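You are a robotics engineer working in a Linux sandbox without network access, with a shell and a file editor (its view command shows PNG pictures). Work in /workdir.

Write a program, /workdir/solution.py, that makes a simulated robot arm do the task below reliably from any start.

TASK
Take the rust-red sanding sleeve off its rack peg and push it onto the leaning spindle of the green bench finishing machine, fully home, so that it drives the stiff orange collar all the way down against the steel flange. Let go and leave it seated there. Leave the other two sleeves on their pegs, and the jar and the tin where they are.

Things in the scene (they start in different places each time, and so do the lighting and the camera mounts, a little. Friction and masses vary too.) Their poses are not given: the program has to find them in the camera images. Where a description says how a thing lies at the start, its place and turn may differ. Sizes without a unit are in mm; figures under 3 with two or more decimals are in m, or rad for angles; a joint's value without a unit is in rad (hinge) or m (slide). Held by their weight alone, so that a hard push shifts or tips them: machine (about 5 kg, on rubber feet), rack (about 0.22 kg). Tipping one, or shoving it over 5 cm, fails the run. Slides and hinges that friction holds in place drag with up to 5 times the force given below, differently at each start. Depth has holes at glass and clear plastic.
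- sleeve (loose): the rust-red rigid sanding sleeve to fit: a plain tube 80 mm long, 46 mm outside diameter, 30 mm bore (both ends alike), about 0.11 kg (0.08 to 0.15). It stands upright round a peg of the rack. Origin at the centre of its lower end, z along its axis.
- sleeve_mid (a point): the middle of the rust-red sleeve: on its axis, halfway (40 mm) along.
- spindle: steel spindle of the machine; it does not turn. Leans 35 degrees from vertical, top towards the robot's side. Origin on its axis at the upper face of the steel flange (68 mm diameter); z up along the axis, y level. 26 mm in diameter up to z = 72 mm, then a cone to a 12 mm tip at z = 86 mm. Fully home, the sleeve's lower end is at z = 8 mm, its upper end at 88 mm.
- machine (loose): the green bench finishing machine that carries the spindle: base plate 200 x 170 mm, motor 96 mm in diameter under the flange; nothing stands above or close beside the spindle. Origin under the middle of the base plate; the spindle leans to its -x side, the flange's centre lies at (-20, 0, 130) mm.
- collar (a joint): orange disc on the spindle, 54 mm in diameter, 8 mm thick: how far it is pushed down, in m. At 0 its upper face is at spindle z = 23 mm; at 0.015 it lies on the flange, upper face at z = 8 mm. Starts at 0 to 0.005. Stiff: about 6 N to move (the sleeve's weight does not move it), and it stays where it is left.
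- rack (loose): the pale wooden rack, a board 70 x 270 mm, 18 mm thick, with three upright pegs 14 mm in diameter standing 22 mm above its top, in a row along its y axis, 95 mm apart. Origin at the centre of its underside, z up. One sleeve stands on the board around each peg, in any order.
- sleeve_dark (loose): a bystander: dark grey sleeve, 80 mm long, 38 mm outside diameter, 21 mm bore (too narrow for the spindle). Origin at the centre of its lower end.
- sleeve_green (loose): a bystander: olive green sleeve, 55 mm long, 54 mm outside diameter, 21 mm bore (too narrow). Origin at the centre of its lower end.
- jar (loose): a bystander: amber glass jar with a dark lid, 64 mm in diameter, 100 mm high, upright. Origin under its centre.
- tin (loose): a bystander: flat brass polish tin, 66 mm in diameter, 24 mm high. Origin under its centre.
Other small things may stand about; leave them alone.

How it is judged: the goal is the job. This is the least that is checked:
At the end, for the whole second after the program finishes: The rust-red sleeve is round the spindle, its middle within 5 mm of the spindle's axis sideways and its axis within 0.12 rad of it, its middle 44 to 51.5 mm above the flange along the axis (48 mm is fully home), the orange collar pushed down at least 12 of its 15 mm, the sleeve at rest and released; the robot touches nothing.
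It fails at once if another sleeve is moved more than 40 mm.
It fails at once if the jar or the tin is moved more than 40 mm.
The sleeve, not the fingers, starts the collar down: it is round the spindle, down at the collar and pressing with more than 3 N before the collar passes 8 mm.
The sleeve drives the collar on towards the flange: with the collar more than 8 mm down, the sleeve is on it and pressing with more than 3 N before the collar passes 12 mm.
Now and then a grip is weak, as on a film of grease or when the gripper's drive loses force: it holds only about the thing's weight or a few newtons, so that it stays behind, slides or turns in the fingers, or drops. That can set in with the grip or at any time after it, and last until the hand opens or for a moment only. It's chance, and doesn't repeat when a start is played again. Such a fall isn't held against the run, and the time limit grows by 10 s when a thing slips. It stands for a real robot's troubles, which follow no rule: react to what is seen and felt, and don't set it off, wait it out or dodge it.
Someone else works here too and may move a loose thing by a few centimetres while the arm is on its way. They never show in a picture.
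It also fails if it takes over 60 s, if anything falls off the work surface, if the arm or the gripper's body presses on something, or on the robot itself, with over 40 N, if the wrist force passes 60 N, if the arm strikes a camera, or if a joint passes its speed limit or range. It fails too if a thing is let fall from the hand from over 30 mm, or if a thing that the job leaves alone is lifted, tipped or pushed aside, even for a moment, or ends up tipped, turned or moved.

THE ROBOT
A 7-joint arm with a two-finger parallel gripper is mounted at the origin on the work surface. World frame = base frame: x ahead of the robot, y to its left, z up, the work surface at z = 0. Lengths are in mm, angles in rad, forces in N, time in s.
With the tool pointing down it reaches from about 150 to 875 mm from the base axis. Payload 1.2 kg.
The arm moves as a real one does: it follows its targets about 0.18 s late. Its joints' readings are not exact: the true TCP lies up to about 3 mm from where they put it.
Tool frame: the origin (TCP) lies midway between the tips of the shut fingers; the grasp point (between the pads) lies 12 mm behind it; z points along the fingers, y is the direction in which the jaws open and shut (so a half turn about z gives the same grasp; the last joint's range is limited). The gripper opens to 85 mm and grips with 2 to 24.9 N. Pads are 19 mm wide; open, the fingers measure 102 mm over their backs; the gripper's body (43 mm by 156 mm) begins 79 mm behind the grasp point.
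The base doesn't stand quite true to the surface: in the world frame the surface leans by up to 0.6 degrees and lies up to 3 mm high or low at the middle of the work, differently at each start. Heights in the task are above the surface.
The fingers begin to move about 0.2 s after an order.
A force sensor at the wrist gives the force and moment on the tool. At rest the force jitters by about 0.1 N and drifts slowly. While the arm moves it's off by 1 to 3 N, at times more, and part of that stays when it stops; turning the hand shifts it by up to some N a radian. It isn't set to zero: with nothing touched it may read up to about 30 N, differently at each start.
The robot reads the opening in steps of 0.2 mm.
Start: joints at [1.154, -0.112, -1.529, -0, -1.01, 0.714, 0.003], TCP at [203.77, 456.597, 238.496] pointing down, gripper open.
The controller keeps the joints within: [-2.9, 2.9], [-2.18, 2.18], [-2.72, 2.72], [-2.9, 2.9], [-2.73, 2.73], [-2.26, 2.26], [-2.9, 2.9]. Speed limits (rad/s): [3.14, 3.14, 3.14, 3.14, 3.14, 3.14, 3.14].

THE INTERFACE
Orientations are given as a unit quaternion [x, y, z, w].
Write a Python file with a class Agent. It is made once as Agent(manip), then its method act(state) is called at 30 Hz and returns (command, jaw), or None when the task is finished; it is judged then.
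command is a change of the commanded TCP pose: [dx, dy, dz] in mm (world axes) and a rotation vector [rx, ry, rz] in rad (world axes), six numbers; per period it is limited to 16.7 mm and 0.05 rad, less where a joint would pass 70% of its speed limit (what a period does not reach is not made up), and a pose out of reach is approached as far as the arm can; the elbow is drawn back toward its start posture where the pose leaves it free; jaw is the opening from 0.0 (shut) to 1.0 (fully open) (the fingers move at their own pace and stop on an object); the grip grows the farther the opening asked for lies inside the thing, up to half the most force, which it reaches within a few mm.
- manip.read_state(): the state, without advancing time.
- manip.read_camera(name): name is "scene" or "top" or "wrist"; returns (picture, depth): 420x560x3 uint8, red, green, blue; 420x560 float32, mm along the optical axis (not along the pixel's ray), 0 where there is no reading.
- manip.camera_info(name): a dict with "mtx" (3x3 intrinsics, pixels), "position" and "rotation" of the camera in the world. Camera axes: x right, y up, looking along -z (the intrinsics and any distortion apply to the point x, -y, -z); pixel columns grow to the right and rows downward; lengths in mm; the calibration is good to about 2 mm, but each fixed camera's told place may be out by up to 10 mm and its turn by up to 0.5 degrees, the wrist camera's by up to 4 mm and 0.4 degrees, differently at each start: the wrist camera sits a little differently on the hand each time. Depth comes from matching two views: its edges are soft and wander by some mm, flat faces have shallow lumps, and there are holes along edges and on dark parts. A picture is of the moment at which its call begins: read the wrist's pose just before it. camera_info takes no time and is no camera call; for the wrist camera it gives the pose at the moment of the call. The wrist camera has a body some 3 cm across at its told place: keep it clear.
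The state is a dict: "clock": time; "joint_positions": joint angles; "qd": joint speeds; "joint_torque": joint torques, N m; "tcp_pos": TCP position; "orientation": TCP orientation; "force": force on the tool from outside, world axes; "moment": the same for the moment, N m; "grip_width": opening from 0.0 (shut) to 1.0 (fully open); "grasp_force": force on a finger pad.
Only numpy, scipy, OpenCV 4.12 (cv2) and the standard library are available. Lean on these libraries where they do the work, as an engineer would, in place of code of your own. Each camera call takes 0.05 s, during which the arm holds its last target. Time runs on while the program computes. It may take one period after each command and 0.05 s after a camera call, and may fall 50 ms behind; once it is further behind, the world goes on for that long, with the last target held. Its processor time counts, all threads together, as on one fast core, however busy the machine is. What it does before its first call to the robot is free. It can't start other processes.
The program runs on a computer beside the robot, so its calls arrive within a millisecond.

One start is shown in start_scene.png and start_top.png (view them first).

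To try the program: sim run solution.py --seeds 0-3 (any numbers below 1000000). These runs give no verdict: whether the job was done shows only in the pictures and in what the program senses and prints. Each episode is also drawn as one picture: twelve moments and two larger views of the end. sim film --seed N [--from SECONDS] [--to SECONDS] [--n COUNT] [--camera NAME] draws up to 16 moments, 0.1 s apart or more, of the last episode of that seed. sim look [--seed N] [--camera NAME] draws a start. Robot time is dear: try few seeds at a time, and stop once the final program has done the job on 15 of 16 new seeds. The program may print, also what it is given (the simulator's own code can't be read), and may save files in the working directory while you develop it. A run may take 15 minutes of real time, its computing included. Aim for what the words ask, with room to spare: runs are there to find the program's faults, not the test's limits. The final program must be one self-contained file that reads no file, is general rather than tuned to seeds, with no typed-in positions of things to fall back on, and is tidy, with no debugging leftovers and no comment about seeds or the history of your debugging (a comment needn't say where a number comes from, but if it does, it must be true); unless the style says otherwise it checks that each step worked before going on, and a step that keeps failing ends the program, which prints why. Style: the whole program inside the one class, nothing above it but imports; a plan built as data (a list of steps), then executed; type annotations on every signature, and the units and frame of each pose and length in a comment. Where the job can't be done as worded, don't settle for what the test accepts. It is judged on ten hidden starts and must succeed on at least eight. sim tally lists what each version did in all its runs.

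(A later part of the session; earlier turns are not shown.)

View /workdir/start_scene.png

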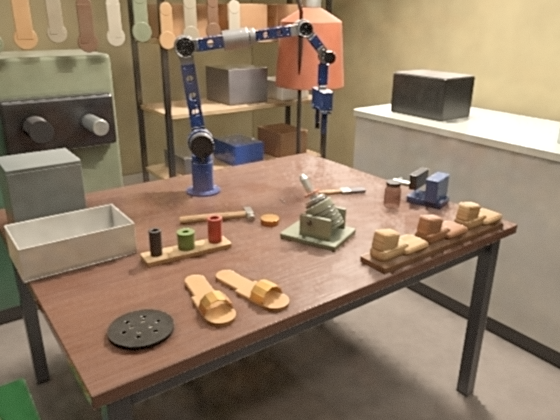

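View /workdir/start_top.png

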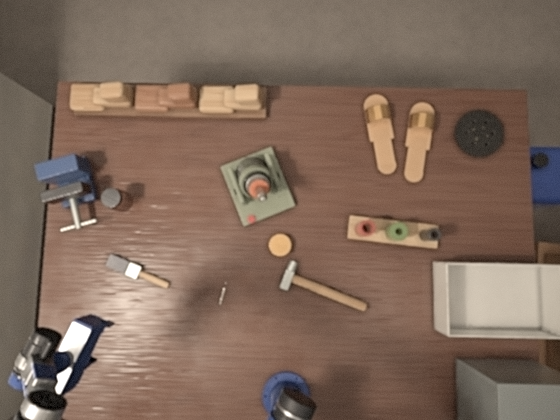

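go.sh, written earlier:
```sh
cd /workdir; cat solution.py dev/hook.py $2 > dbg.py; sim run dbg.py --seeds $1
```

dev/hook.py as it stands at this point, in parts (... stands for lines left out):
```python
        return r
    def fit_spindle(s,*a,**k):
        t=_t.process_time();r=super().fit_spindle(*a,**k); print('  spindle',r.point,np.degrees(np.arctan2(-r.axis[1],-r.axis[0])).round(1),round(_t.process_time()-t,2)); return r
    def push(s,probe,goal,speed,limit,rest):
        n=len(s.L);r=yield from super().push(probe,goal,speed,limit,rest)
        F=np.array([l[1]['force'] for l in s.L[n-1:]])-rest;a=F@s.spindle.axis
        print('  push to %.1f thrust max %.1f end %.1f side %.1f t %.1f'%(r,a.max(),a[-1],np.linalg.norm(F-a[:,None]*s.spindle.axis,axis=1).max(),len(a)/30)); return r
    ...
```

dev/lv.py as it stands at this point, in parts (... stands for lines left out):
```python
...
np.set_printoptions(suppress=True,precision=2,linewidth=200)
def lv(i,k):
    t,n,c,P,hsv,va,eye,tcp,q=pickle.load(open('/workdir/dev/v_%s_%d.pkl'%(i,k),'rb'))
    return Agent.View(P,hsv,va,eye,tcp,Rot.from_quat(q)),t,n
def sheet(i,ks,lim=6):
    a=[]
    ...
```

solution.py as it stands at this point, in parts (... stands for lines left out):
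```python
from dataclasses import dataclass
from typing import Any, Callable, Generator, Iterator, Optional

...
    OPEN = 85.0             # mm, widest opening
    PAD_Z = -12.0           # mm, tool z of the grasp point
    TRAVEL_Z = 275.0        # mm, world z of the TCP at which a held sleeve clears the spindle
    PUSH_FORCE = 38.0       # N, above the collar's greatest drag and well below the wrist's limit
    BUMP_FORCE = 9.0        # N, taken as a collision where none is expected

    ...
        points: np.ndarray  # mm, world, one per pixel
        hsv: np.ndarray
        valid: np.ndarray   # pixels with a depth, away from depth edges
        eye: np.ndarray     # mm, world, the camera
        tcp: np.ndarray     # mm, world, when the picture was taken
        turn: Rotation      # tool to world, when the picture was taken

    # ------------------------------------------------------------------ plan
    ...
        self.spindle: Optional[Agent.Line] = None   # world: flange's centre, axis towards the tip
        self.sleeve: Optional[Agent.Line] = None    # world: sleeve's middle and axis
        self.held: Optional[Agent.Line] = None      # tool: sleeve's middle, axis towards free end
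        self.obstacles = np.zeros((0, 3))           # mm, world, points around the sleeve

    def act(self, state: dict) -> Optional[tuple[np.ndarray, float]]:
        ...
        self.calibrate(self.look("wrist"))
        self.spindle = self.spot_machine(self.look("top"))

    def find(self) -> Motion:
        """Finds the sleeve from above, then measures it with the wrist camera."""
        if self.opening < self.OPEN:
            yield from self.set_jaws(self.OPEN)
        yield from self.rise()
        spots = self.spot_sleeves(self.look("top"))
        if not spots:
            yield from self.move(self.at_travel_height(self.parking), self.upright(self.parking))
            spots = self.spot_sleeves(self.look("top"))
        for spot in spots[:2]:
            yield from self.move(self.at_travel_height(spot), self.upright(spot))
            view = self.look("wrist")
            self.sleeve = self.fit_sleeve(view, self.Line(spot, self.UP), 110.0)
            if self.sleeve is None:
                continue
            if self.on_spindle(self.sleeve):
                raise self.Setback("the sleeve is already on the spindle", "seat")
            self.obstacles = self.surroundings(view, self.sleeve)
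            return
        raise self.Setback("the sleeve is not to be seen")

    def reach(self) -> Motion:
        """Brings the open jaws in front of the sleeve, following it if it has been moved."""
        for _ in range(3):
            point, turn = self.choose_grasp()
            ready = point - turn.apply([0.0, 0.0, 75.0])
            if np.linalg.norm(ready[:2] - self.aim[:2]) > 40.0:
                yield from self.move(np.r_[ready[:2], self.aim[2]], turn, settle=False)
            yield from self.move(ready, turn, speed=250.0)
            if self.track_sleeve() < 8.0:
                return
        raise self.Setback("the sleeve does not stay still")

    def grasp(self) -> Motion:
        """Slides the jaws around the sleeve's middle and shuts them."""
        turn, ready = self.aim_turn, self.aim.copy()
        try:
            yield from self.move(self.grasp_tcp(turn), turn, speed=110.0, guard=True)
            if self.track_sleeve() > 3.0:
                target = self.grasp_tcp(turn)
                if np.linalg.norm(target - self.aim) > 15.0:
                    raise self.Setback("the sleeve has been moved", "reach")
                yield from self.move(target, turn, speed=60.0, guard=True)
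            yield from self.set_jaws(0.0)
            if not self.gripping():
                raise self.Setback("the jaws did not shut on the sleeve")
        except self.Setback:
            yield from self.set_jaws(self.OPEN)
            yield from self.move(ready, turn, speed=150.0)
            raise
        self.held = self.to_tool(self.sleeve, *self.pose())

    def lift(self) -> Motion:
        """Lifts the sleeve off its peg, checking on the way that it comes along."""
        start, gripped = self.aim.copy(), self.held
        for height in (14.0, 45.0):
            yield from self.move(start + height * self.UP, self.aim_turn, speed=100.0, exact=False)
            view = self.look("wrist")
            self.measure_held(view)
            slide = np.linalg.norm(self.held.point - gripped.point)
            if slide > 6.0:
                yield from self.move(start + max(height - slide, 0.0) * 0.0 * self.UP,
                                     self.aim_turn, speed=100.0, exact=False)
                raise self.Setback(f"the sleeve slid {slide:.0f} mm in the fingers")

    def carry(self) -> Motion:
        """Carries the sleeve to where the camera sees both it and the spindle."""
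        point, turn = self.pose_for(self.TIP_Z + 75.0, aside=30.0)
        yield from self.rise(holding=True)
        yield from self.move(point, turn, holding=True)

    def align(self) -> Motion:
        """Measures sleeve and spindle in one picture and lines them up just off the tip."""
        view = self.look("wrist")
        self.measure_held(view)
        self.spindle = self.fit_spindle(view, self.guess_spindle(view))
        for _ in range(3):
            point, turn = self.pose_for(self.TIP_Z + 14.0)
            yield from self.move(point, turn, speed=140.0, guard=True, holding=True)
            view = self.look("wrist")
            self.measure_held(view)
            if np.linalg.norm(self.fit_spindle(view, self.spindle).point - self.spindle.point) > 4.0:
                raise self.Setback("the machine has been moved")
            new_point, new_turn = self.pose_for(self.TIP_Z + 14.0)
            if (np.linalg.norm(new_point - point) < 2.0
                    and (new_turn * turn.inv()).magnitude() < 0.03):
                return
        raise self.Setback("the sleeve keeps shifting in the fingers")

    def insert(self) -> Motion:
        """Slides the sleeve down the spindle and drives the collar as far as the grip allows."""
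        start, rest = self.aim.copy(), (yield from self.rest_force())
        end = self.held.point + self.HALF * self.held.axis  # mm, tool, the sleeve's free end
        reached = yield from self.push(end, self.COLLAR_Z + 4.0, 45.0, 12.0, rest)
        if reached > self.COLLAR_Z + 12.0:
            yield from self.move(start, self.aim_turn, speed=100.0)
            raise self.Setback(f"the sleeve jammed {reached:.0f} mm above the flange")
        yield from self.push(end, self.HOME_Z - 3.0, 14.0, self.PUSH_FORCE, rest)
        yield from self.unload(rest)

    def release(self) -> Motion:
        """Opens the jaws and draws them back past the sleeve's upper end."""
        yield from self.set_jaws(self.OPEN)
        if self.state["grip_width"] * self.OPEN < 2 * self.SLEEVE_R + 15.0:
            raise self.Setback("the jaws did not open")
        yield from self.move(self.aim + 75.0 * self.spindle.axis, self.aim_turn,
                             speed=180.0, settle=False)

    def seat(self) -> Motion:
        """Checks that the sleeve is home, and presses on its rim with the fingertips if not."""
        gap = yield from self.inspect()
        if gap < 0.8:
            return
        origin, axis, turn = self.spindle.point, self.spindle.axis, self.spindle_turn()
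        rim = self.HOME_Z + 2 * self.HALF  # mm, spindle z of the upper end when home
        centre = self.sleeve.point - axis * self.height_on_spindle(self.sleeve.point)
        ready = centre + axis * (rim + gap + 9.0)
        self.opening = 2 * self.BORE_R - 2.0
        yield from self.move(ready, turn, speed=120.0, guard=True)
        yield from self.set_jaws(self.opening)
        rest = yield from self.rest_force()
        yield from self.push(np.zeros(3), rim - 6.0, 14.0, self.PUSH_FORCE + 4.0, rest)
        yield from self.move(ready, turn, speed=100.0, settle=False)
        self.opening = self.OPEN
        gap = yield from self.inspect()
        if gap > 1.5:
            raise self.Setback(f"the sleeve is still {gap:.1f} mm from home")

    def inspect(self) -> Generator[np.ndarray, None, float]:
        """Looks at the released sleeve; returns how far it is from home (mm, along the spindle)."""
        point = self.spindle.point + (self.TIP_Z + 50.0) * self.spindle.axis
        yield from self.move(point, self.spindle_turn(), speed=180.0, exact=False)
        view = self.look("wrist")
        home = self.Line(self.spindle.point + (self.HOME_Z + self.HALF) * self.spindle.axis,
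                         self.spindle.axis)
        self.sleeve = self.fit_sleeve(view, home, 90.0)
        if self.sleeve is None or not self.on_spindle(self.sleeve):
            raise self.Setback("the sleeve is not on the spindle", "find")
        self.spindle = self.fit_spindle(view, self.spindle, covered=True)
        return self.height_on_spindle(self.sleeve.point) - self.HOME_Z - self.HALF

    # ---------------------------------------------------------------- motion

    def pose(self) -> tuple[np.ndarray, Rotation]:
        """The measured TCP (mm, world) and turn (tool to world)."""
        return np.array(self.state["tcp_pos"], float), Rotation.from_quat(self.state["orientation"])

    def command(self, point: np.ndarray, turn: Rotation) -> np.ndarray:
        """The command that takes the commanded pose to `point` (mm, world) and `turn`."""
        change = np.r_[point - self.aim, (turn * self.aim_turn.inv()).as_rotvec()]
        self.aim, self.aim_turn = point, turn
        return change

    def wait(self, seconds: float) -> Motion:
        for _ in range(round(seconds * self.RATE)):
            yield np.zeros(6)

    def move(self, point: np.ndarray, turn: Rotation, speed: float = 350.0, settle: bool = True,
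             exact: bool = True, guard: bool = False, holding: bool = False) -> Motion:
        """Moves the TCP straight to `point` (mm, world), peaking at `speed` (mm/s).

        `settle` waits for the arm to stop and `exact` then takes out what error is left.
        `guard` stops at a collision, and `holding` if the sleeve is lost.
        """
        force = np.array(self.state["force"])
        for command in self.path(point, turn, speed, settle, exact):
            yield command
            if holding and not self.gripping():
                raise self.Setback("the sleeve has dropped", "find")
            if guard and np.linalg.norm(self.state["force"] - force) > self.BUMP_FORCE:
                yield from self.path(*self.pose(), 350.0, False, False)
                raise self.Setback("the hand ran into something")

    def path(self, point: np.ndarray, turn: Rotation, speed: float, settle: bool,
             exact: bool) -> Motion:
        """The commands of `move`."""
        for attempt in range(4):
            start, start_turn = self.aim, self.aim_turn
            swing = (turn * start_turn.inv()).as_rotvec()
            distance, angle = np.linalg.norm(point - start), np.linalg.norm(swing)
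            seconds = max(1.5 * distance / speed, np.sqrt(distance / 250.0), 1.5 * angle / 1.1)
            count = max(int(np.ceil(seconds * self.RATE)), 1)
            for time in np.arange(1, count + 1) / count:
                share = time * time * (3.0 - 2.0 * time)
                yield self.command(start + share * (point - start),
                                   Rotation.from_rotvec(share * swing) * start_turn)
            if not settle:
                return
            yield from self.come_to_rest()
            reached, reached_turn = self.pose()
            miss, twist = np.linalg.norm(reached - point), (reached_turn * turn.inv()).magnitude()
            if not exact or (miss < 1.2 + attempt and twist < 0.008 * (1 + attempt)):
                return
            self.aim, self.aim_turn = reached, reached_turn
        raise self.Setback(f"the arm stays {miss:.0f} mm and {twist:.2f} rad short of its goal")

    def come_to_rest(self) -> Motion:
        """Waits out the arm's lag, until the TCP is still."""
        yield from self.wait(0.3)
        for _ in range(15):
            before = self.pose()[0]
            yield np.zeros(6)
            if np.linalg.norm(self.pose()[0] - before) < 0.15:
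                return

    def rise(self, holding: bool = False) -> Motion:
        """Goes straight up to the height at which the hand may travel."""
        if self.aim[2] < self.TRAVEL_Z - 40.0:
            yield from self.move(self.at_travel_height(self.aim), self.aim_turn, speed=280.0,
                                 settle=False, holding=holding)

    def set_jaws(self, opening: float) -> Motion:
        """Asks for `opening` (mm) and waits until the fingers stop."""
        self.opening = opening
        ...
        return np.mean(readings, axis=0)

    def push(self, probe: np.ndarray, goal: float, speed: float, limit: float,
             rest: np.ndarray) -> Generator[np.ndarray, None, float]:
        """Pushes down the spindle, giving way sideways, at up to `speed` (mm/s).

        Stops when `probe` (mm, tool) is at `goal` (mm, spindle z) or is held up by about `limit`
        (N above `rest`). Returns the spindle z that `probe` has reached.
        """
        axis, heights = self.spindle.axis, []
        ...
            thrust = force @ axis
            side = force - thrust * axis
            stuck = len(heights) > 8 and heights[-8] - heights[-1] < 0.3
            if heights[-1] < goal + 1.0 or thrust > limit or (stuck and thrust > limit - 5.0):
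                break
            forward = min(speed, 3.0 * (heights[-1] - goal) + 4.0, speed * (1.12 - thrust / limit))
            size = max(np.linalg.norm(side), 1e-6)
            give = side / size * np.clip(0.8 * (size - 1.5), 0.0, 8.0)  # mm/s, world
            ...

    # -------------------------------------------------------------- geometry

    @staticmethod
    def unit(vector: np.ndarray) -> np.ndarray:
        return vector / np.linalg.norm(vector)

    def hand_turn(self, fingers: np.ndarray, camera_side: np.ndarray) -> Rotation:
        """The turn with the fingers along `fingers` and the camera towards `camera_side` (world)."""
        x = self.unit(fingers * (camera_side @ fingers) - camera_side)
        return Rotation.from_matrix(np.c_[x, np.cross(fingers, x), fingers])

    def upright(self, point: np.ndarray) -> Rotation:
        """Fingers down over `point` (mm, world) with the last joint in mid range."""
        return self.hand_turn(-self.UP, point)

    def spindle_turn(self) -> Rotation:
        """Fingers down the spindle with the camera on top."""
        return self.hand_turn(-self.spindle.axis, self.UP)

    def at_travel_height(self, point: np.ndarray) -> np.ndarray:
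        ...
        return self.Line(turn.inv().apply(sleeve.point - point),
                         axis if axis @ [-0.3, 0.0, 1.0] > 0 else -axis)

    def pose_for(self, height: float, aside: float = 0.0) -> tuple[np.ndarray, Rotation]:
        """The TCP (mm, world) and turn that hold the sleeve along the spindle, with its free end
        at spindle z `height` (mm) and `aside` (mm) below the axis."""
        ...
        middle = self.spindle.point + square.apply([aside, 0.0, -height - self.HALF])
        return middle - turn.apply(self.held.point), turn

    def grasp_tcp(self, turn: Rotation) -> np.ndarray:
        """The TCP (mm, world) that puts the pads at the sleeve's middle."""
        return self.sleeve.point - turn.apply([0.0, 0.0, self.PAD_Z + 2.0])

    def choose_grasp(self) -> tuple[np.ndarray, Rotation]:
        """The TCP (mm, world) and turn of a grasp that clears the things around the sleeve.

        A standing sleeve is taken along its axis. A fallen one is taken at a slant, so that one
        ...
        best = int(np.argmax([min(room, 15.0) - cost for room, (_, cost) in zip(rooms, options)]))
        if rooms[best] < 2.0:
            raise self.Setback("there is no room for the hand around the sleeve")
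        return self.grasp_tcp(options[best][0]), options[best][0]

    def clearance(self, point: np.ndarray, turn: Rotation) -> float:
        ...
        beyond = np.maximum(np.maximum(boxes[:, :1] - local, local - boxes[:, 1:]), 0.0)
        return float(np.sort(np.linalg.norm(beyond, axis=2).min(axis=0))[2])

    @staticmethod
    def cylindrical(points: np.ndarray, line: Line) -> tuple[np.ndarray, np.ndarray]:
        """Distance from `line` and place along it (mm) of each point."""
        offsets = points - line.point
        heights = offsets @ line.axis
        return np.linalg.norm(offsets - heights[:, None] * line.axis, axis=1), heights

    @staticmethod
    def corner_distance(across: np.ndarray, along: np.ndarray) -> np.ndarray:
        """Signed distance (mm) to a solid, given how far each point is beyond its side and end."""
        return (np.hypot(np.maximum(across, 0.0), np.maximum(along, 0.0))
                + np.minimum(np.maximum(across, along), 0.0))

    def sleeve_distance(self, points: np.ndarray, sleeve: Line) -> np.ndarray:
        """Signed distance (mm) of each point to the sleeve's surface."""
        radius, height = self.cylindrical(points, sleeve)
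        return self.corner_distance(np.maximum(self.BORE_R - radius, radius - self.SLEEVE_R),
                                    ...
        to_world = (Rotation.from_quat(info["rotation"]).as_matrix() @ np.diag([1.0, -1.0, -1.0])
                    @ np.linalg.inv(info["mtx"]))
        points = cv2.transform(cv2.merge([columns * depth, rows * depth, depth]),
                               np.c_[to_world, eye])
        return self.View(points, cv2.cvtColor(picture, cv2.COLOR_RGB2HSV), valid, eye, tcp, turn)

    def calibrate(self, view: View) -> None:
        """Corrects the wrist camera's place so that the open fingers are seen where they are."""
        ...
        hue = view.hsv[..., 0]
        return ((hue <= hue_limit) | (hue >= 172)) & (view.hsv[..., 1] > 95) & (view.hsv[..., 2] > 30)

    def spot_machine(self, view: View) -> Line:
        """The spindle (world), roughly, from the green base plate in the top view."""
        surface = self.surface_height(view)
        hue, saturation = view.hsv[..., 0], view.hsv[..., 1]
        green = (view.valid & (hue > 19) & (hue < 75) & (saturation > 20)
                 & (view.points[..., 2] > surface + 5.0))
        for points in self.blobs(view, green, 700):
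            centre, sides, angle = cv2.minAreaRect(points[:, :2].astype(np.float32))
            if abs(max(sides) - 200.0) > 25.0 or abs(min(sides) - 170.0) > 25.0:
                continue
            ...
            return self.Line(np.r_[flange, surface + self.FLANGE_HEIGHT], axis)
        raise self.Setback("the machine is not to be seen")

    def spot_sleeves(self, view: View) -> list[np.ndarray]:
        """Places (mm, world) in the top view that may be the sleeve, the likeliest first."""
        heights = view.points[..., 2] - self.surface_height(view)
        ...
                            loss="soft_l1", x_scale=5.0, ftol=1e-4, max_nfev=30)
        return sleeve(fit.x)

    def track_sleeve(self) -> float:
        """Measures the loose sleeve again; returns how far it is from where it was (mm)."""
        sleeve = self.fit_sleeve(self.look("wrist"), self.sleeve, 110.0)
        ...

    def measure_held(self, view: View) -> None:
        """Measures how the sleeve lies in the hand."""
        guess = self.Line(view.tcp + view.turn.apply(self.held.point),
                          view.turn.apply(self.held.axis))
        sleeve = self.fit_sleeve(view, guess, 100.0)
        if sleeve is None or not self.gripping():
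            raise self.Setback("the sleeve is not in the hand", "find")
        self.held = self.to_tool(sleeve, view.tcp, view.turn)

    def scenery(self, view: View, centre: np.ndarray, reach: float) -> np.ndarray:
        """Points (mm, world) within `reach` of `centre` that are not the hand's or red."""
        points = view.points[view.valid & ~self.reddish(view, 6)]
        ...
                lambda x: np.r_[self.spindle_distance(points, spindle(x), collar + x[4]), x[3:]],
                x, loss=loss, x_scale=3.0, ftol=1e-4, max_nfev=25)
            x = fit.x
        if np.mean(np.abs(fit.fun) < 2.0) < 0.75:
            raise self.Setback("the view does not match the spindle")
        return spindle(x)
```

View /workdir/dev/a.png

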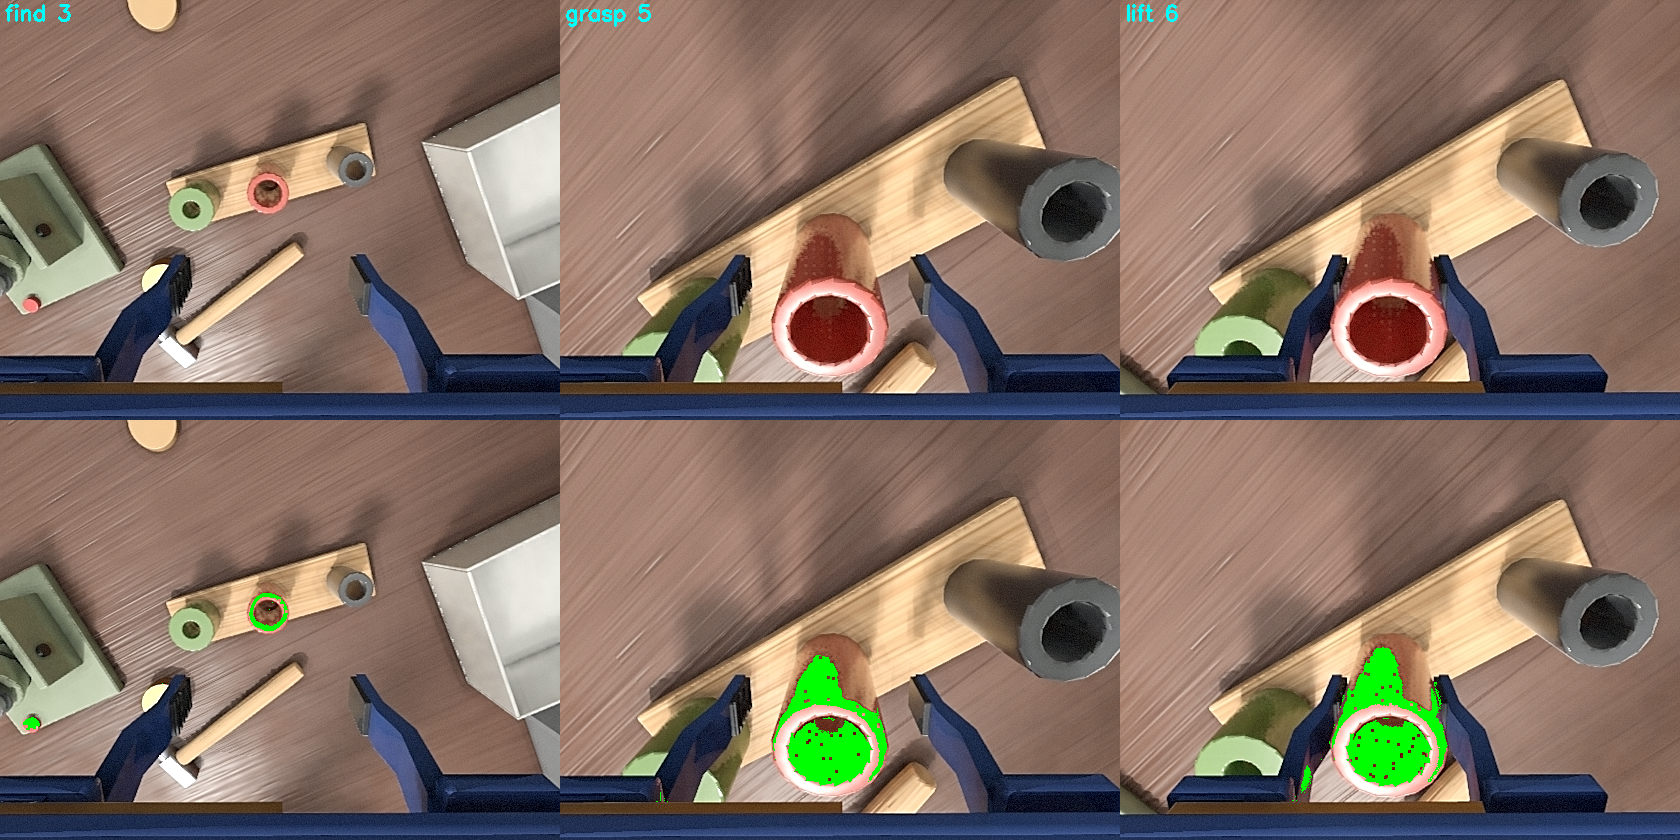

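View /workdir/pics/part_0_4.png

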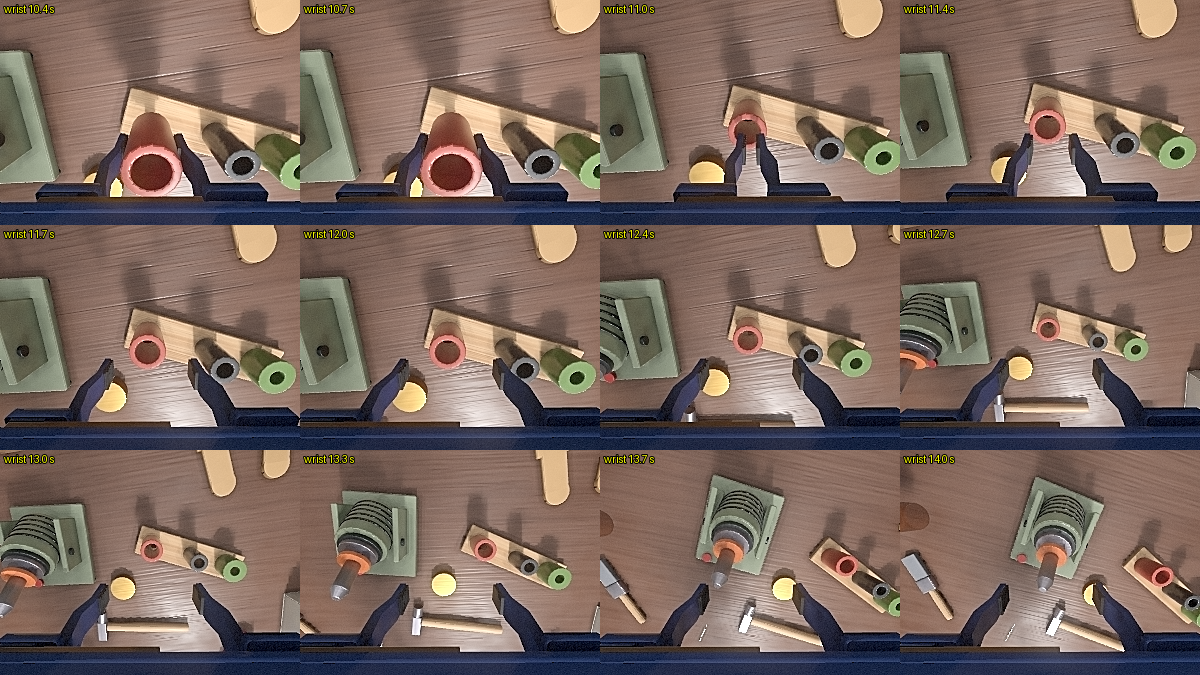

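```bash
cd /workdir; python3 - <<'E'
import re
s=open('solution.py').read()
def rep(a,b):
    global s
    assert s.count(a)==1,(s.count(a),a); s=s.replace(a,b)
def between(a,b,new):
    global s
    i=s.index(a);j=s.index(b,i);s=s[:i]+new+s[j:]
between("    def find(self)","    # ---------------------------------------------------------------- motion",'''    def find(self) -> Motion:
        """Finds the sleeve wherever it stands or lies, and measures it with the wrist camera."""
        if self.opening < self.OPEN:
            yield from self.set_jaws(self.OPEN)
        yield from self.rise(tolerance=self.ROUGH)
        spots = self.spot_sleeves()
        for spot in spots[:2]:
            yield from self.move(self.at_travel_height(spot), self.upright(spot),
                                 tolerance=self.ROUGH)
            view = self.look("wrist")
            self.sleeve = self.fit_sleeve(view, self.Line(spot, self.UP), 130.0)
            if self.sleeve is None:
                continue
            if self.on_spindle(self.sleeve):
                raise self.Setback("the sleeve is already on the spindle", "seat")
            self.obstacles = self.surroundings(view, self.sleeve)
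            return
        yield from self.move(self.at_travel_height(self.parking), self.upright(self.parking),
                             tolerance=self.ROUGH)
        raise self.Setback("the sleeve is not to be seen")

    def reach(self) -> Motion:
        """Brings the open jaws in front of the sleeve and checks that it is still there."""
        turn = self.choose_grasp()
        ready = self.grasp_tcp(turn) - turn.apply([0.0, 0.0, 68.0])
        if (turn * self.aim_turn.inv()).magnitude() > 0.4:
            yield from self.move(np.r_[ready[:2], max(self.aim[2], ready[2])], turn, tolerance=None)
        yield from self.move(ready, turn, speed=250.0)
        if self.track_sleeve() > 10.0:
            raise self.Setback("the sleeve has been moved")

    def grasp(self) -> Motion:
        """Slides the jaws around the sleeve's middle and shuts them."""
        turn, ready = self.aim_turn, self.aim.copy()
        try:
            yield from self.move(self.grasp_tcp(turn), turn, speed=80.0, guard=True)
            shift = self.track_sleeve()
            if shift > 15.0:
                raise self.Setback("the sleeve has been moved")
            if shift > 3.0:
                yield from self.move(self.grasp_tcp(turn), turn, speed=50.0, guard=True)
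            yield from self.set_jaws(0.0)
            if not self.gripping():
                raise self.Setback("the jaws did not shut on the sleeve")
        except self.Setback:
            yield from self.set_jaws(self.OPEN)
            yield from self.move(ready, turn, speed=150.0, tolerance=None)
            raise
        self.held = self.gripped = self.to_tool(self.sleeve, *self.pose())
        self.grip_turn = turn

    def lift(self) -> Motion:
        """Lifts the sleeve clear of its peg and checks that it has come along."""
        yield from self.move(self.aim + 32.0 * self.UP, self.aim_turn, speed=90.0,
                             tolerance=self.ROUGH, holding=True)
        self.measure_held(self.look("wrist"))
        slide, swing = self.slip()
        if slide > 7.0 or swing > 0.2:
            yield from self.set_down()
            raise self.Setback(f"the sleeve slid {slide:.0f} mm and turned {swing:.2f} rad")

    def carry(self) -> Motion:
        """Carries the sleeve to where the camera sees both it and the spindle."""
        yield from self.rise(holding=True)
        yield from self.move(*self.pose_for(self.TIP_Z + 80.0, aside=38.0), tolerance=self.ROUGH,
                             holding=True)

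    def align(self) -> Motion:
        """Measures sleeve and spindle in one picture and lines them up just off the tip."""
        view = self.look("wrist")
        yield from self.check_grip(view)
        self.spindle = self.guess_spindle(view)
        self.spindle = self.fit_spindle(view, self.held_in(view))
        for _ in range(2):
            point, turn = self.pose_for(self.TIP_Z + 14.0)
            yield from self.move(point, turn, speed=140.0, guard=True, holding=True)
            view = self.look("wrist")
            yield from self.check_grip(view)
            self.check_machine(view)
            new_point, new_turn = self.pose_for(self.TIP_Z + 14.0)
            if (np.linalg.norm(new_point - point) < 2.5
                    and (new_turn * turn.inv()).magnitude() < 0.035):
                return
        raise self.Setback("the sleeve keeps shifting in the fingers")

    def insert(self) -> Motion:
        """Slides the sleeve down the spindle and drives the collar as far as the grip allows."""
        start, rest = self.aim.copy(), (yield from self.rest_force())
        end = self.held.point + self.HALF * self.held.axis  # mm, tool, the sleeve's free end
        try:
            for goal, speed in ((self.TIP_Z - 20.0, 32.0), (self.COLLAR_Z + 4.0, 45.0)):
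                reached = yield from self.push(end, goal, speed, 12.0, rest, holding=True)
                if reached > goal + 8.0:
                    raise self.Setback(f"the sleeve stopped {reached:.0f} mm above the flange")
            self.check_machine(self.look("wrist"))
        except self.Setback:
            if self.gripping():
                yield from self.move(start, self.aim_turn, speed=100.0, tolerance=self.ROUGH)
            if not self.gripping():
                raise self.Setback("the sleeve slid out of the fingers", "release") from None
            raise
        yield from self.push(end, self.HOME_Z - 3.0, 14.0, self.PUSH_FORCE, rest, holding=True)
        yield from self.unload(rest)

    def release(self) -> Motion:
        """Opens the jaws and draws them back past the sleeve's upper end."""
        yield from self.set_jaws(self.OPEN)
        if self.state["grip_width"] * self.OPEN < 2 * self.SLEEVE_R + 15.0:
            raise self.Setback("the jaws did not open")
        way = max(self.TIP_Z + 45.0 - self.height_on_spindle(self.aim), 0.0)
        yield from self.move(self.aim + way * self.spindle.axis, self.aim_turn, speed=180.0,
                             tolerance=None)

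    def seat(self) -> Motion:
        """Checks that the sleeve is home, and presses on its rim with the fingertips if not."""
        gap = yield from self.inspect()
        if gap < 0.8:
            return
        axis, turn = self.spindle.axis, self.spindle_turn()
        ready = self.sleeve.point + (self.HALF + 9.0) * axis
        yield from self.set_jaws(2 * self.BORE_R - 2.0)
        yield from self.move(ready, turn, speed=90.0, guard=True)
        rest = yield from self.rest_force()
        yield from self.push(np.zeros(3), self.HOME_Z + 2 * self.HALF - 7.0, 14.0,
                             self.PUSH_FORCE, rest)
        yield from self.move(ready, turn, speed=100.0, tolerance=None)
        gap = yield from self.inspect()
        if gap > 1.2:
            raise self.Setback(f"the sleeve is still {gap:.1f} mm from home")

    # ------------------------------------------------------- parts of steps

    def inspect(self) -> Generator[np.ndarray, None, float]:
        """Looks at the released sleeve; returns how far it is from home (mm, along the spindle)."""
        self.opening = self.OPEN
        point = self.spindle.point + (self.TIP_Z + 50.0) * self.spindle.axis
        yield from self.move(point, self.spindle_turn(), speed=180.0, tolerance=self.ROUGH)
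        view = self.look("wrist")
        home = self.Line(self.spindle.point + (self.HOME_Z + self.HALF) * self.spindle.axis,
                         self.spindle.axis)
        self.sleeve = self.fit_sleeve(view, home, 90.0)
        if self.sleeve is None or not self.on_spindle(self.sleeve):
            raise self.Setback("the sleeve is not on the spindle", "find")
        self.spindle = self.fit_spindle(view, self.sleeve)
        return self.height_on_spindle(self.sleeve.point) - self.HOME_Z - self.HALF

    def check_machine(self, view: View) -> None:
        """Checks that the machine still stands where it was measured."""
        if np.linalg.norm(self.fit_spindle(view, self.held_in(view)).point - self.spindle.point) > 5.0:
            raise self.Setback("the machine has been moved")

    def check_grip(self, view: View) -> Motion:
        """Measures the held sleeve; takes it back for a new grip if it has turned too far to aim."""
        self.measure_held(view)
        swing = self.slip()[1]
        if swing > 0.35:
            yield from self.rise(holding=True)
            point, turn = self.pose_to_set_down()
            yield from self.move(self.at_travel_height(point), turn, tolerance=self.ROUGH,
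                                 holding=True)
            for height in (45.0, 32.0):
                self.measure_held(self.look("wrist"))
                point, turn = self.pose_to_set_down()
                yield from self.move(point + height * self.UP, turn, speed=250.0, holding=True)
            yield from self.set_down()
            raise self.Setback(f"the sleeve turned {swing:.2f} rad in the fingers", "find")

    def set_down(self) -> Motion:
        """Lowers the sleeve onto the place below that it was taken from."""
        drop = self.aim[2] + self.aim_turn.apply(self.held.point)[2] - self.sleeve.point[2]
        with suppress(self.Setback):
            yield from self.move(self.aim - max(drop, 0.0) * self.UP, self.aim_turn, speed=50.0,
                                 tolerance=self.ROUGH, guard=True)

''')
between("    def move(self, point","    def come_to_rest",'''    def move(self, point: np.ndarray, turn: Rotation, speed: float = 350.0,
             tolerance: Optional[float] = 1.2, guard: bool = False, holding: bool = False) -> Motion:
        """Moves the TCP straight to `point` (mm, world), peaking at `speed` (mm/s).

        Ends at rest within about `tolerance` (mm), or without waiting for the arm if that is None.
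        `guard` stops at a collision, and `holding` if the sleeve is lost.
        """
        force = np.array(self.state["force"])
        for command in self.path(point, turn, speed, tolerance):
            yield command
            if holding and not self.gripping():
                raise self.Setback("the sleeve has dropped", "find")
            if guard and np.linalg.norm(self.state["force"] - force) > self.BUMP_FORCE:
                yield from self.halt()
                raise self.Setback("the hand ran into something")

    def path(self, point: np.ndarray, turn: Rotation, speed: float,
             tolerance: Optional[float]) -> Motion:
        """The commands of `move`."""
        for attempt in range(1, 5):
            start, start_turn = self.aim, self.aim_turn
            swing = (turn * start_turn.inv()).as_rotvec()
            distance, angle = np.linalg.norm(point - start), np.linalg.norm(swing)
            seconds = max(1.5 * distance / speed, np.sqrt(distance / 250.0), 1.5 * angle / 1.1)
            count = max(int(np.ceil(seconds * self.RATE)), 1)
            for time in np.arange(1, count + 1) / count:
                share = time * time * (3.0 - 2.0 * time)
                yield self.command(start + share * (point - start),
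                                   Rotation.from_rotvec(share * swing) * start_turn)
            if tolerance is None:
                return
            yield from self.come_to_rest()
            reached, reached_turn = self.pose()
            miss, twist = np.linalg.norm(reached - point), (reached_turn * turn.inv()).magnitude()
            if max(miss, 150.0 * twist) < tolerance * attempt:
                return
            self.aim, self.aim_turn = reached, reached_turn
        raise self.Setback(f"the arm stays {miss:.0f} mm and {twist:.2f} rad short of its goal")

    def halt(self) -> Motion:
        """Takes back at once the lead that the commanded TCP has over the arm."""
        start, point = self.aim, self.pose()[0]
        count = int(np.linalg.norm(point - start) / 8.0) + 1
        for share in np.arange(1, count + 1) / count:
            yield self.command(start + share * (point - start), self.aim_turn)

''')
between("    def rise(self","    def set_jaws",'''    def rise(self, tolerance: Optional[float] = None, holding: bool = False) -> Motion:
        """Goes straight up to the height at which the hand may travel."""
        if self.aim[2] < self.TRAVEL_Z - 20.0:
            yield from self.move(self.at_travel_height(self.aim), self.aim_turn, speed=280.0,
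                                 tolerance=tolerance, holding=holding)

''')
rep('''             rest: np.ndarray) -> Generator[np.ndarray, None, float]:
        """Pushes''','''             rest: np.ndarray, holding: bool = False) -> Generator[np.ndarray, None, float]:
        """Pushes''')
rep('''(N above `rest`). Returns the spindle z that `probe` has reached.''','''(N above `rest`), and if `holding`, when the sleeve is lost. Returns `probe`'s spindle z.''')
rep('''            if heights[-1] < goal + 1.0 or thrust > limit or (stuck and thrust > limit - 5.0):
                break
''','''            if thrust > limit or (holding and not self.gripping()):
                yield from self.halt()
                break
            if heights[-1] < goal + 1.0 or (stuck and thrust > 0.92 * limit):
                break
''')
rep('''3.0 * (heights[-1] - goal) + 4.0, speed * (1.12 - thrust / limit))''','''3.0 * (heights[-1] - goal) + 8.0, speed * (1.12 - thrust / limit))''')
between("    def pose_for(self","    def grasp_tcp",'''    def held_in(self, view: View) -> Line:
        """The held sleeve (world) when `view` was taken."""
        return self.Line(view.tcp + view.turn.apply(self.held.point), view.turn.apply(self.held.axis))

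    def slip(self) -> tuple[float, float]:
        """How far the sleeve has slid (mm) and turned (rad) in the fingers since it was gripped."""
        return (float(np.linalg.norm(self.held.point - self.gripped.point)),
                float(np.arccos(min(abs(self.held.axis @ self.gripped.axis), 1.0))))

    def pose_holding(self, middle: np.ndarray, turn: Rotation,
                     axis: np.ndarray) -> tuple[np.ndarray, Rotation]:
        """The TCP (mm, world) and turn that put the held sleeve at `middle` (mm, world), lying as
        `axis` (tool) would with the hand at `turn`."""
        turn = turn * Rotation.align_vectors([axis], [self.held.axis])[0]
        return middle - turn.apply(self.held.point), turn

    def pose_for(self, height: float, aside: float = 0.0) -> tuple[np.ndarray, Rotation]:
        """The TCP (mm, world) and turn that hold the sleeve along the spindle, with its free end
        at spindle z `height` (mm) and `aside` (mm) below the axis."""
        turn = self.spindle_turn()
        middle = self.spindle.point + turn.apply([aside, 0.0, -height - self.HALF])
        return self.pose_holding(middle, turn, np.array([0.0, 0.0, 1.0]))

    def pose_to_set_down(self) -> tuple[np.ndarray, Rotation]:
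        """The TCP (mm, world) and turn that put the sleeve back as it was found."""
        return self.pose_holding(self.sleeve.point, self.grip_turn, self.gripped.axis)

''')
rep('''    def choose_grasp(self) -> tuple[np.ndarray, Rotation]:
        """The TCP (mm, world) and turn of a grasp that''','''    def choose_grasp(self) -> Rotation:
        """The turn (tool to world) of a grasp that''')
rep("        return self.grasp_tcp(options[best][0]), options[best][0]","        return options[best][0]")
rep('''np.c_[to_world, eye])
        return self.View(points, cv2.cvtColor(picture, cv2.COLOR_RGB2HSV), valid, eye, tcp, turn)''','''np.c_[to_world, eye])
        return self.View(points, cv2.cvtColor(picture, cv2.COLOR_RGB2HSV), valid, eye,
                         info["mtx"][0, 0], tcp, turn)''')
rep('''        eye: np.ndarray     # mm, world, the camera
''','''        eye: np.ndarray     # mm, world, the camera
        focal: float        # pixels
''')
between("    @staticmethod\n    def blobs","    def spot_machine",'''    @staticmethod
    def patches(view: View, mask: np.ndarray, least: int) -> list[np.ndarray]:
        """Masks of the valid pixels in each patch of `mask` with `least` pixels, largest first."""
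        _, labels, stats, _ = cv2.connectedComponentsWithStats(mask.astype(np.uint8))
        areas = stats[1:, cv2.CC_STAT_AREA]
        return [(labels == index + 1) & view.valid
                for index in np.argsort(-areas)[:8] if areas[index] >= least]

    @staticmethod
    def reddish(view: View, hue_limit: int) -> np.ndarray:
        """Red pixels, counting those that glare has washed out to pink."""
        hue, saturation, value = cv2.split(view.hsv)
        return (((hue <= hue_limit) | (hue >= 172))
                & (((saturation > 95) & (value > 30)) | ((saturation > 45) & (value > 225))))

''')
rep('''        for points in self.blobs(view, green, 700):
            centre, sides, angle = cv2.minAreaRect(points[:, :2].astype(np.float32))''','''        for patch in self.patches(view, green, 700):
            centre, sides, angle = cv2.minAreaRect(view.points[patch][:, :2].copy())''')
between("    def spot_sleeves","    def track_sleeve",'''    def spot_sleeves(self) -> list[np.ndarray]:
        """Places (mm, world) where any camera sees what may be the sleeve, the reddest first."""
        collar = self.spindle.point + self.COLLAR_Z * self.spindle.axis
        found = []
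        for name in ("top", "scene", "wrist"):
            view = self.look(name)
            heights = view.points[..., 2] - self.surface_height(view)
            reach = cv2.magnitude(view.points[..., 0], view.points[..., 1])
            mask = (view.valid & self.reddish(view, 8) & (heights > 28.0) & (heights < 235.0)
                    & (reach > 150.0) & (reach < 875.0))
            mask = cv2.morphologyEx(mask.astype(np.uint8), cv2.MORPH_CLOSE, np.ones((3, 3), np.uint8))
            for patch in self.patches(view, mask, 30):
                points = view.points[patch]
                spot = np.median(points, axis=0).astype(float)
                area = len(points) * (np.linalg.norm(spot - view.eye) / view.focal) ** 2  # mm^2
                spread = np.percentile(np.linalg.norm(points - spot, axis=1), 85)         # mm
                if area > 400.0 and spread < 55.0 and np.linalg.norm(spot - collar) > 28.0:
                    hue = np.median((view.hsv[patch][:, 0].astype(int) + 20) % 180)
                    found.append((hue - min(area, 1500.0) / 500.0, spot))
        spots = []
        for _, spot in sorted(found, key=lambda entry: entry[0]):
            if all(np.linalg.norm(spot - other) > 70.0 for other in spots):
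                spots.append(spot)
        return spots

    def fit_sleeve(self, view: View, guess: Line, reach: float) -> Optional[Line]:
        """The sleeve (world), if there is one within `reach` (mm) of `guess`.

        A tube is fitted to the red points first, then to all that lie on it but the blue fingers',
        since glare and reflections take the colour out of parts of the sleeve.
        """
        near = view.valid & (view.points[..., 2] > self.surface_height(view) + 10.0)
        near[near] = np.linalg.norm(view.points[near] - guess.point, axis=1) < reach
        patches = self.patches(view, near & self.reddish(view, 6), 40)
        if not patches:
            return None
        centre = np.median(view.points[patches[0]], axis=0)
        red = view.points[np.any(patches, axis=0)]
        red = self.thin(red[np.linalg.norm(red - centre, axis=1) < 75.0], 500)
        if len(red) < 150:
            return None
        warm = view.points[near & ((view.hsv[..., 0] < 25) | (view.hsv[..., 0] > 165)
                                   | (view.hsv[..., 2] > 225))]
        warm = self.thin(warm[np.linalg.norm(warm - centre, axis=1) < 85.0], 2500)
        centroid = red.mean(axis=0)
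        behind = centroid + 10.0 * self.unit(centroid - view.eye)
        directions = [guess.axis, *np.linalg.svd(red - centroid, full_matrices=False)[2], self.UP]
        best, best_share = None, 0.7
        for start in [guess] + [self.Line(behind, axis) for axis in directions]:
            sleeve = self.refine_sleeve(red, start, view.eye)
            share = np.mean(np.abs(self.sleeve_distance(red, sleeve)) < 1.6)
            if share > best_share:
                best, best_share = sleeve, share
            if share > 0.9:
                break
        if best is None:
            return None
        return self.refine_sleeve(self.thin(warm[self.sleeve_distance(warm, best) < 2.5], 900),
                                  best, view.eye)

    @staticmethod
    def thin(points: np.ndarray, most: int) -> np.ndarray:
        """At most `most` of `points`, evenly picked."""
        return points[np.linspace(0, len(points) - 1, min(len(points), most)).astype(int)].astype(float)

    def refine_sleeve(self, points: np.ndarray, start: Line, eye: np.ndarray) -> Line:
        """The tube nearest `start` through `points`, seen from `eye` (all mm, world)."""
        axis = start.axis * (1.0 if start.axis @ (eye - start.point) > 0 else -1.0)
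        radius, height = self.cylindrical(points, self.Line(start.point, axis))
        wall = radius <= max(self.SLEEVE_R + 4.0, np.median(radius))
        middle = start.point + (np.percentile(height[wall], 97) - self.HALF) * axis
        across = np.linalg.svd(axis[None])[2][1:]

        def sleeve(x: np.ndarray) -> "Agent.Line":
            return self.Line(middle + x[:3], self.unit(axis + x[3:] @ across / self.HALF))

        fit = least_squares(lambda x: self.sleeve_distance(points, sleeve(x)), np.zeros(5),
                            loss="cauchy", f_scale=1.5, x_scale=3.0, ftol=1e-4, max_nfev=30)
        return sleeve(fit.x)

''')
rep('''        guess = self.Line(view.tcp + view.turn.apply(self.held.point),
                          view.turn.apply(self.held.axis))
        sleeve = self.fit_sleeve(view, guess, 100.0)
        if sleeve is None or not self.gripping():
            raise self.Setback("the sleeve is not in the hand", "find")
''','''        sleeve = self.fit_sleeve(view, self.held_in(view), 100.0)
        if not self.gripping():
            raise self.Setback("the sleeve has dropped", "find")
        if sleeve is None:
            raise self.Setback("the sleeve is felt but not seen in the hand", "carry")
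''')
between("    def scenery(self","        if np.mean(np.abs(fit.fun)",'''    def scenery(self, view: View, sleeve: Line, centre: np.ndarray, reach: float) -> np.ndarray:
        """Points (mm, world) within `reach` of `centre` that are on neither hand nor `sleeve`."""
        points = view.points[view.valid]
        points = points[np.linalg.norm(points - centre, axis=1) < reach].astype(float)
        points = points[view.turn.inv().apply(points - view.tcp)[:, 2] > 4.0]
        return points[self.sleeve_distance(points, sleeve) > 4.5]

    def surroundings(self, view: View, sleeve: Line) -> np.ndarray:
        """Points (mm, world), one per 4 mm cell, on the things that stand around the sleeve."""
        points = self.scenery(view, sleeve, sleeve.point, 230.0)
        points = points[points[:, 2] > self.surface_height(view) + 7.0]
        return np.unique(np.round(points / 4.0), axis=0) * 4.0

    def guess_spindle(self, view: View) -> Line:
        """The spindle (world), shifted to where its tip stands out in this view."""
        axis = self.spindle.axis
        points = self.scenery(view, self.held_in(view), self.spindle.point + self.TIP_Z * axis, 90.0)
        points = points[points[:, 2] < self.spindle.point[2] + self.TIP_Z * axis[2] + 18.0]
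        if len(points) < 60:
            raise self.Setback("the spindle is not in view")
        heights = points @ axis
        tip = points[heights > np.sort(heights)[-10] - 8.0]
        return self.Line(np.median(tip, axis=0) - (self.TIP_Z - 2.0) * axis, axis)

    def fit_spindle(self, view: View, sleeve: Line) -> Line:
        """The spindle (world) fitted to the view, leaving out `sleeve` (world)."""
        guess = self.spindle
        scenery = self.scenery(view, sleeve, guess.point + 25.0 * guess.axis, 85.0)
        heading = np.arctan2(-guess.axis[1], -guess.axis[0])
        collar = np.clip(self.height_on_spindle(sleeve.point) - self.HALF, self.HOME_Z,
                         self.COLLAR_Z - 2.5)

        def spindle(x: np.ndarray) -> "Agent.Line":
            return self.Line(guess.point + x[:3], self.lean_axis(heading + x[3] / 50.0))

        x = np.zeros(5)  # mm: shift in the world, turn at a radius of 50, shift of the collar
        for loss in ("soft_l1", "cauchy"):
            radius, height = self.cylindrical(scenery, spindle(x))
            points = self.thin(scenery[(radius < 52.0) & (height > -26.0)], 1200)
            if len(points) < 250:
                raise self.Setback("too little of the machine is in view")
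            fit = least_squares(
                lambda x: np.r_[self.spindle_distance(points, spindle(x), collar + x[4]), x[3:]],
                x, loss=loss, x_scale=3.0, ftol=1e-4, max_nfev=25)
            x = fit.x
''')
rep("from dataclasses","from contextlib import suppress\nfrom dataclasses")
rep("    PUSH_FORCE = 38.0 ","    ROUGH = 10.0            # mm, tolerance of moves that only bring things into view\n    PUSH_FORCE = 38.0 ")
rep('''        self.obstacles = np.zeros((0, 3)) ''','''        self.gripped: Optional[Agent.Line] = None   # tool: the same, when the jaws shut
        self.grip_turn = Rotation.identity()        # tool to world, when the jaws shut
        self.obstacles = np.zeros((0, 3)) ''')
open('solution.py','w').write(s)
h=open('dev/hook.py').read()
h=h.replace("def push(s,probe,goal,speed,limit,rest):","def push(s,probe,goal,speed,limit,rest,**k):").replace("super().push(probe,goal,speed,limit,rest)","super().push(probe,goal,speed,limit,rest,**k)")
h+='''    def spot_sleeves(s):
        t=_t.process_time();r=super().spot_sleeves(); print('  spots',np.array(r).round().tolist(),round(_t.process_time()-t,2)); return r
    def choose_grasp(s):
        r=super().choose_grasp(); print('  grasp z',r.apply([0,0,1]),'room %.1f'%s.clearance(s.grasp_tcp(r),r)); return r
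'''
open('dev/hook.py','w').write(h)
l=open('dev/lv.py').read().replace("va,eye,tcp,Rot","va,eye,{'wrist':314.8,'top':412.2,'scene':511.5}[n],tcp,Rot");open('dev/lv.py','w').write(l)
E
cat > dev/x.py <<'E'
from lv import *
import time
A=Agent(None)
for k,g in((3,[452,-237,60]),(4,[452,-237,60]),(5,[452,-237,60]),(6,[452,-237,74]),(6,[452,-237,95]),(6,[460,-217,55])):
    v,_,_=lv(3054,k);t=time.time();r=A.fit_sleeve(v,A.Line(np.array(g,float),A.UP),110);print(r,time.time()-t)
E
python3 dev/x.py
cat > dev/drop.py <<'E'
_B=Agent
class Agent(_B):
    """test only: lets go part-way through the first carry"""
    def act(s,st):
        r=super().act(st)
        if s.tag=='carry' and not hasattr(s,'t0'): s.t0=st['clock']+1.0+(int(s.id)%10)*0.18
        if r and hasattr(s,'t0') and s.t0<st['clock']<s.t0+0.25: return r[0],52/85
        return r
E
rm dev/v_* dev/r_*; bash dev/go.sh 0-2 dev/drop.py | sed 's/array//g'
```

```text
Agent.Line(point=array([ 453.5 , -237.98,   60.27]), axis=array([-0.01, -0.  ,  1.  ])) 0.06400060653686523
Agent.Line(point=array([ 453.12, -238.21,   60.23]), axis=array([-0.  , -0.01,  1.  ])) 0.041905879974365234
Agent.Line(point=array([ 452.79, -238.73,   60.23]), axis=array([ 0.  , -0.01,  1.  ])) 0.05313706398010254
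Agent.Line(point=array([ 453.29, -238.62,   73.96]), axis=array([ 0.  , -0.01,  1.  ])) 0.04614567756652832
Agent.Line(point=array([ 453.29, -238.62,   73.96]), axis=array([ 0.  , -0.01,  1.  ])) 0.04492521286010742
Agent.Line(point=array([ 453.31, -238.6 ,   74.  ]), axis=array([ 0.  , -0.01,  1.  ])) 0.09075927734375
seed 0: ran (34.85 s)
  peaks (forces smoothed over 0.04 s; joint_speed as a share of its limit): {'wrist_N': 1.63, 'joint_speed': 0.42}
  printed:
    id 4748
    > survey 0.0
      shift [-1.5   2.97  2.07]
    > find 0.1
      spots [[426.0, -340.0, 85.0]] 0.09
      sleeve (([ 410.46, -337.  ,   60.45]), ([-0.03, -0.  ,  1.  ])) 0.06
    > reach 5.1
      grasp z [ 0.03  0.   -1.  ] room 17.0
      sleeve (([ 410.06, -338.03,   60.06]), ([-0.01, -0.01,  1.  ])) 0.04
    > grasp 7.1
      sleeve (([ 409.69, -338.54,   59.74]), ([-0.01, -0.01,  1.  ])) 0.05
    > lift 9.5
      held [ -0.14  -0.15 -10.34] [ 1.3  -0.24] 45.3 12.4
    > carry 10.4
    13.4 s, carry: the sleeve has dropped
    > find 13.4
      spots [[470.0, 159.0, 48.0]] 0.12
      sleeve (([478.34, 155.91,  34.93]), ([-0.38,  0.93,  0.01])) 0.25
    > reach 16.3
    16.3 s, reach: there is no room for the hand around the sleeve
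    > find 16.3
      spots [[476.0, 160.0, 49.0]] 0.07
      sleeve None 0.15
    19.2 s, find: the sleeve is not to be seen
    > find 19.2
      spots [[462.0, 161.0, 46.0]] 0.08
      sleeve None 0.18
    23.6 s, find: the sleeve is not to be seen
    > find 23.6
      spots [[462.0, 162.0, 46.0]] 0.1
      sleeve (([477.31, 156.49,  35.22]), ([-0.41,  0.91,  0.03])) 0.1
    > reach 25.8
    25.8 s, reach: there is no room for the hand around the sleeve
    > find 25.8
      spots [[475.0, 158.0, 49.0]] 0.09
      sleeve None 0.18
    29.2 s, find: the sleeve is not to be seen
    > find 29.2
      spots [[462.0, 160.0, 46.0]] 0.12
      sleeve None 0.17
    33.5 s, find: the sleeve is not to be seen
    Giving up: 'find' keeps failing (the sleeve is not to be seen).
seed 1: ran (34.28 s)
  peaks (forces smoothed over 0.04 s; joint_speed as a share of its limit): {'wrist_N': 2.02, 'joint_speed': 0.31}
  printed:
    id 1391
    > survey 0.0
      shift [-1.04 -1.02  1.44]
    > find 0.1
      spots [[464.0, -196.0, 61.0]] 0.11
      sleeve (([ 448.15, -188.35,   59.91]), ([-0.01,  0.  ,  1.  ])) 0.08
    > reach 4.5
      grasp z [ 0.01 -0.   -1.  ] room 15.2
      sleeve (([ 448.33, -188.65,   59.71]), ([ 0., -0.,  1.])) 0.04
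    > grasp 6.7
      sleeve (([ 448.31, -188.97,   59.52]), ([ 0.01, -0.  ,  1.  ])) 0.05
    > lift 9.0
      held [ -0.28  -0.15 -10.72] [0.9  0.07] 45.7 12.4
    > carry 9.9
    11.7 s, carry: the sleeve has dropped
    > find 11.7
      spots [[381.0, -61.0, 46.0]] 0.11
      sleeve None 0.18
    16.5 s, find: the sleeve is not to be seen
    > find 16.5
      spots [[366.0, -43.0, 41.0]] 0.12
      sleeve None 0.18
    22.0 s, find: the sleeve is not to be seen
    > find 22.0
      spots [[369.0, -44.0, 41.0]] 0.11
      sleeve None 0.17
    27.5 s, find: the sleeve is not to be seen
    > find 27.5
      spots [[369.0, -46.0, 42.0]] 0.1
      sleeve None 0.19
    33.0 s, find: the sleeve is not to be seen
    Giving up: 'find' keeps failing (the sleeve is not to be seen).
seed 2: ran (51.42 s)
  peaks (forces smoothed over 0.04 s; joint_speed as a share of its limit): {'wrist_N': 2.67, 'joint_speed': 0.41}
  printed:
    id 354
    > survey 0.0
      shift [-2.66  2.36 -0.07]
    > find 0.1
      spots [[613.0, -237.0, 87.0]] 0.12
      sleeve (([ 603.19, -234.03,   56.11]), ([-0.02, -0.01,  1.  ])) 0.08
    > reach 5.4
      grasp z [ 0.02  0.01 -1.  ] room 20.9
      sleeve (([ 603.35, -234.95,   56.47]), ([-0.01, -0.01,  1.  ])) 0.04
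    > grasp 7.5
      sleeve (([ 603.31, -235.03,   56.52]), ([-0.01, -0.  ,  1.  ])) 0.04
    > lift 9.8
      held [ -0.24  -0.03 -10.89] [ 1.05 -0.57] 46.1 12.4
    > carry 10.7
    13.1 s, carry: the sleeve has dropped
    > find 13.1
      spots [[660.0, -62.0, 43.0]] 0.11
      sleeve None 0.22
    19.4 s, find: the sleeve is not to be seen
    > find 19.4
      spots [[672.0, -66.0, 50.0]] 0.13
      sleeve None 0.12
    26.6 s, find: the sleeve is not to be seen
    > find 26.6
      spots [[673.0, -66.0, 50.0]] 0.08
      sleeve (([666.82, -71.31,  30.43]), ([0.93, 0.37, 0.01])) 0.15
    > reach 30.3
      grasp z [ 0.6   0.24 -0.77] room 52.5
      sleeve (([672.37, -74.1 ,  30.77]), ([-0.94, -0.35, -0.  ])) 0.21
    > grasp 33.2
      sleeve None 0.27
    36.1 s, grasp: the sleeve is no longer in view
    > find 36.1
      spots [[666.0, -71.0, 43.0]] 0.09
      sleeve None 0.15
    43.0 s, find: the sleeve is not to be seen
    > find 43.0
      spots [[673.0, -66.0, 50.0]] 0.09
      sleeve None 0.17
    50.1 s, find: the sleeve is not to be seen
    Giving up: 'find' keeps failing (the sleeve is not to be seen).
seed 0 drawn, picture: /workdir/pics/film_26_0.png
seed 1 drawn, picture: /workdir/pics/film_26_1.png
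seed 2 drawn, picture: /workdir/pics/film_26_2.png
3 run
```

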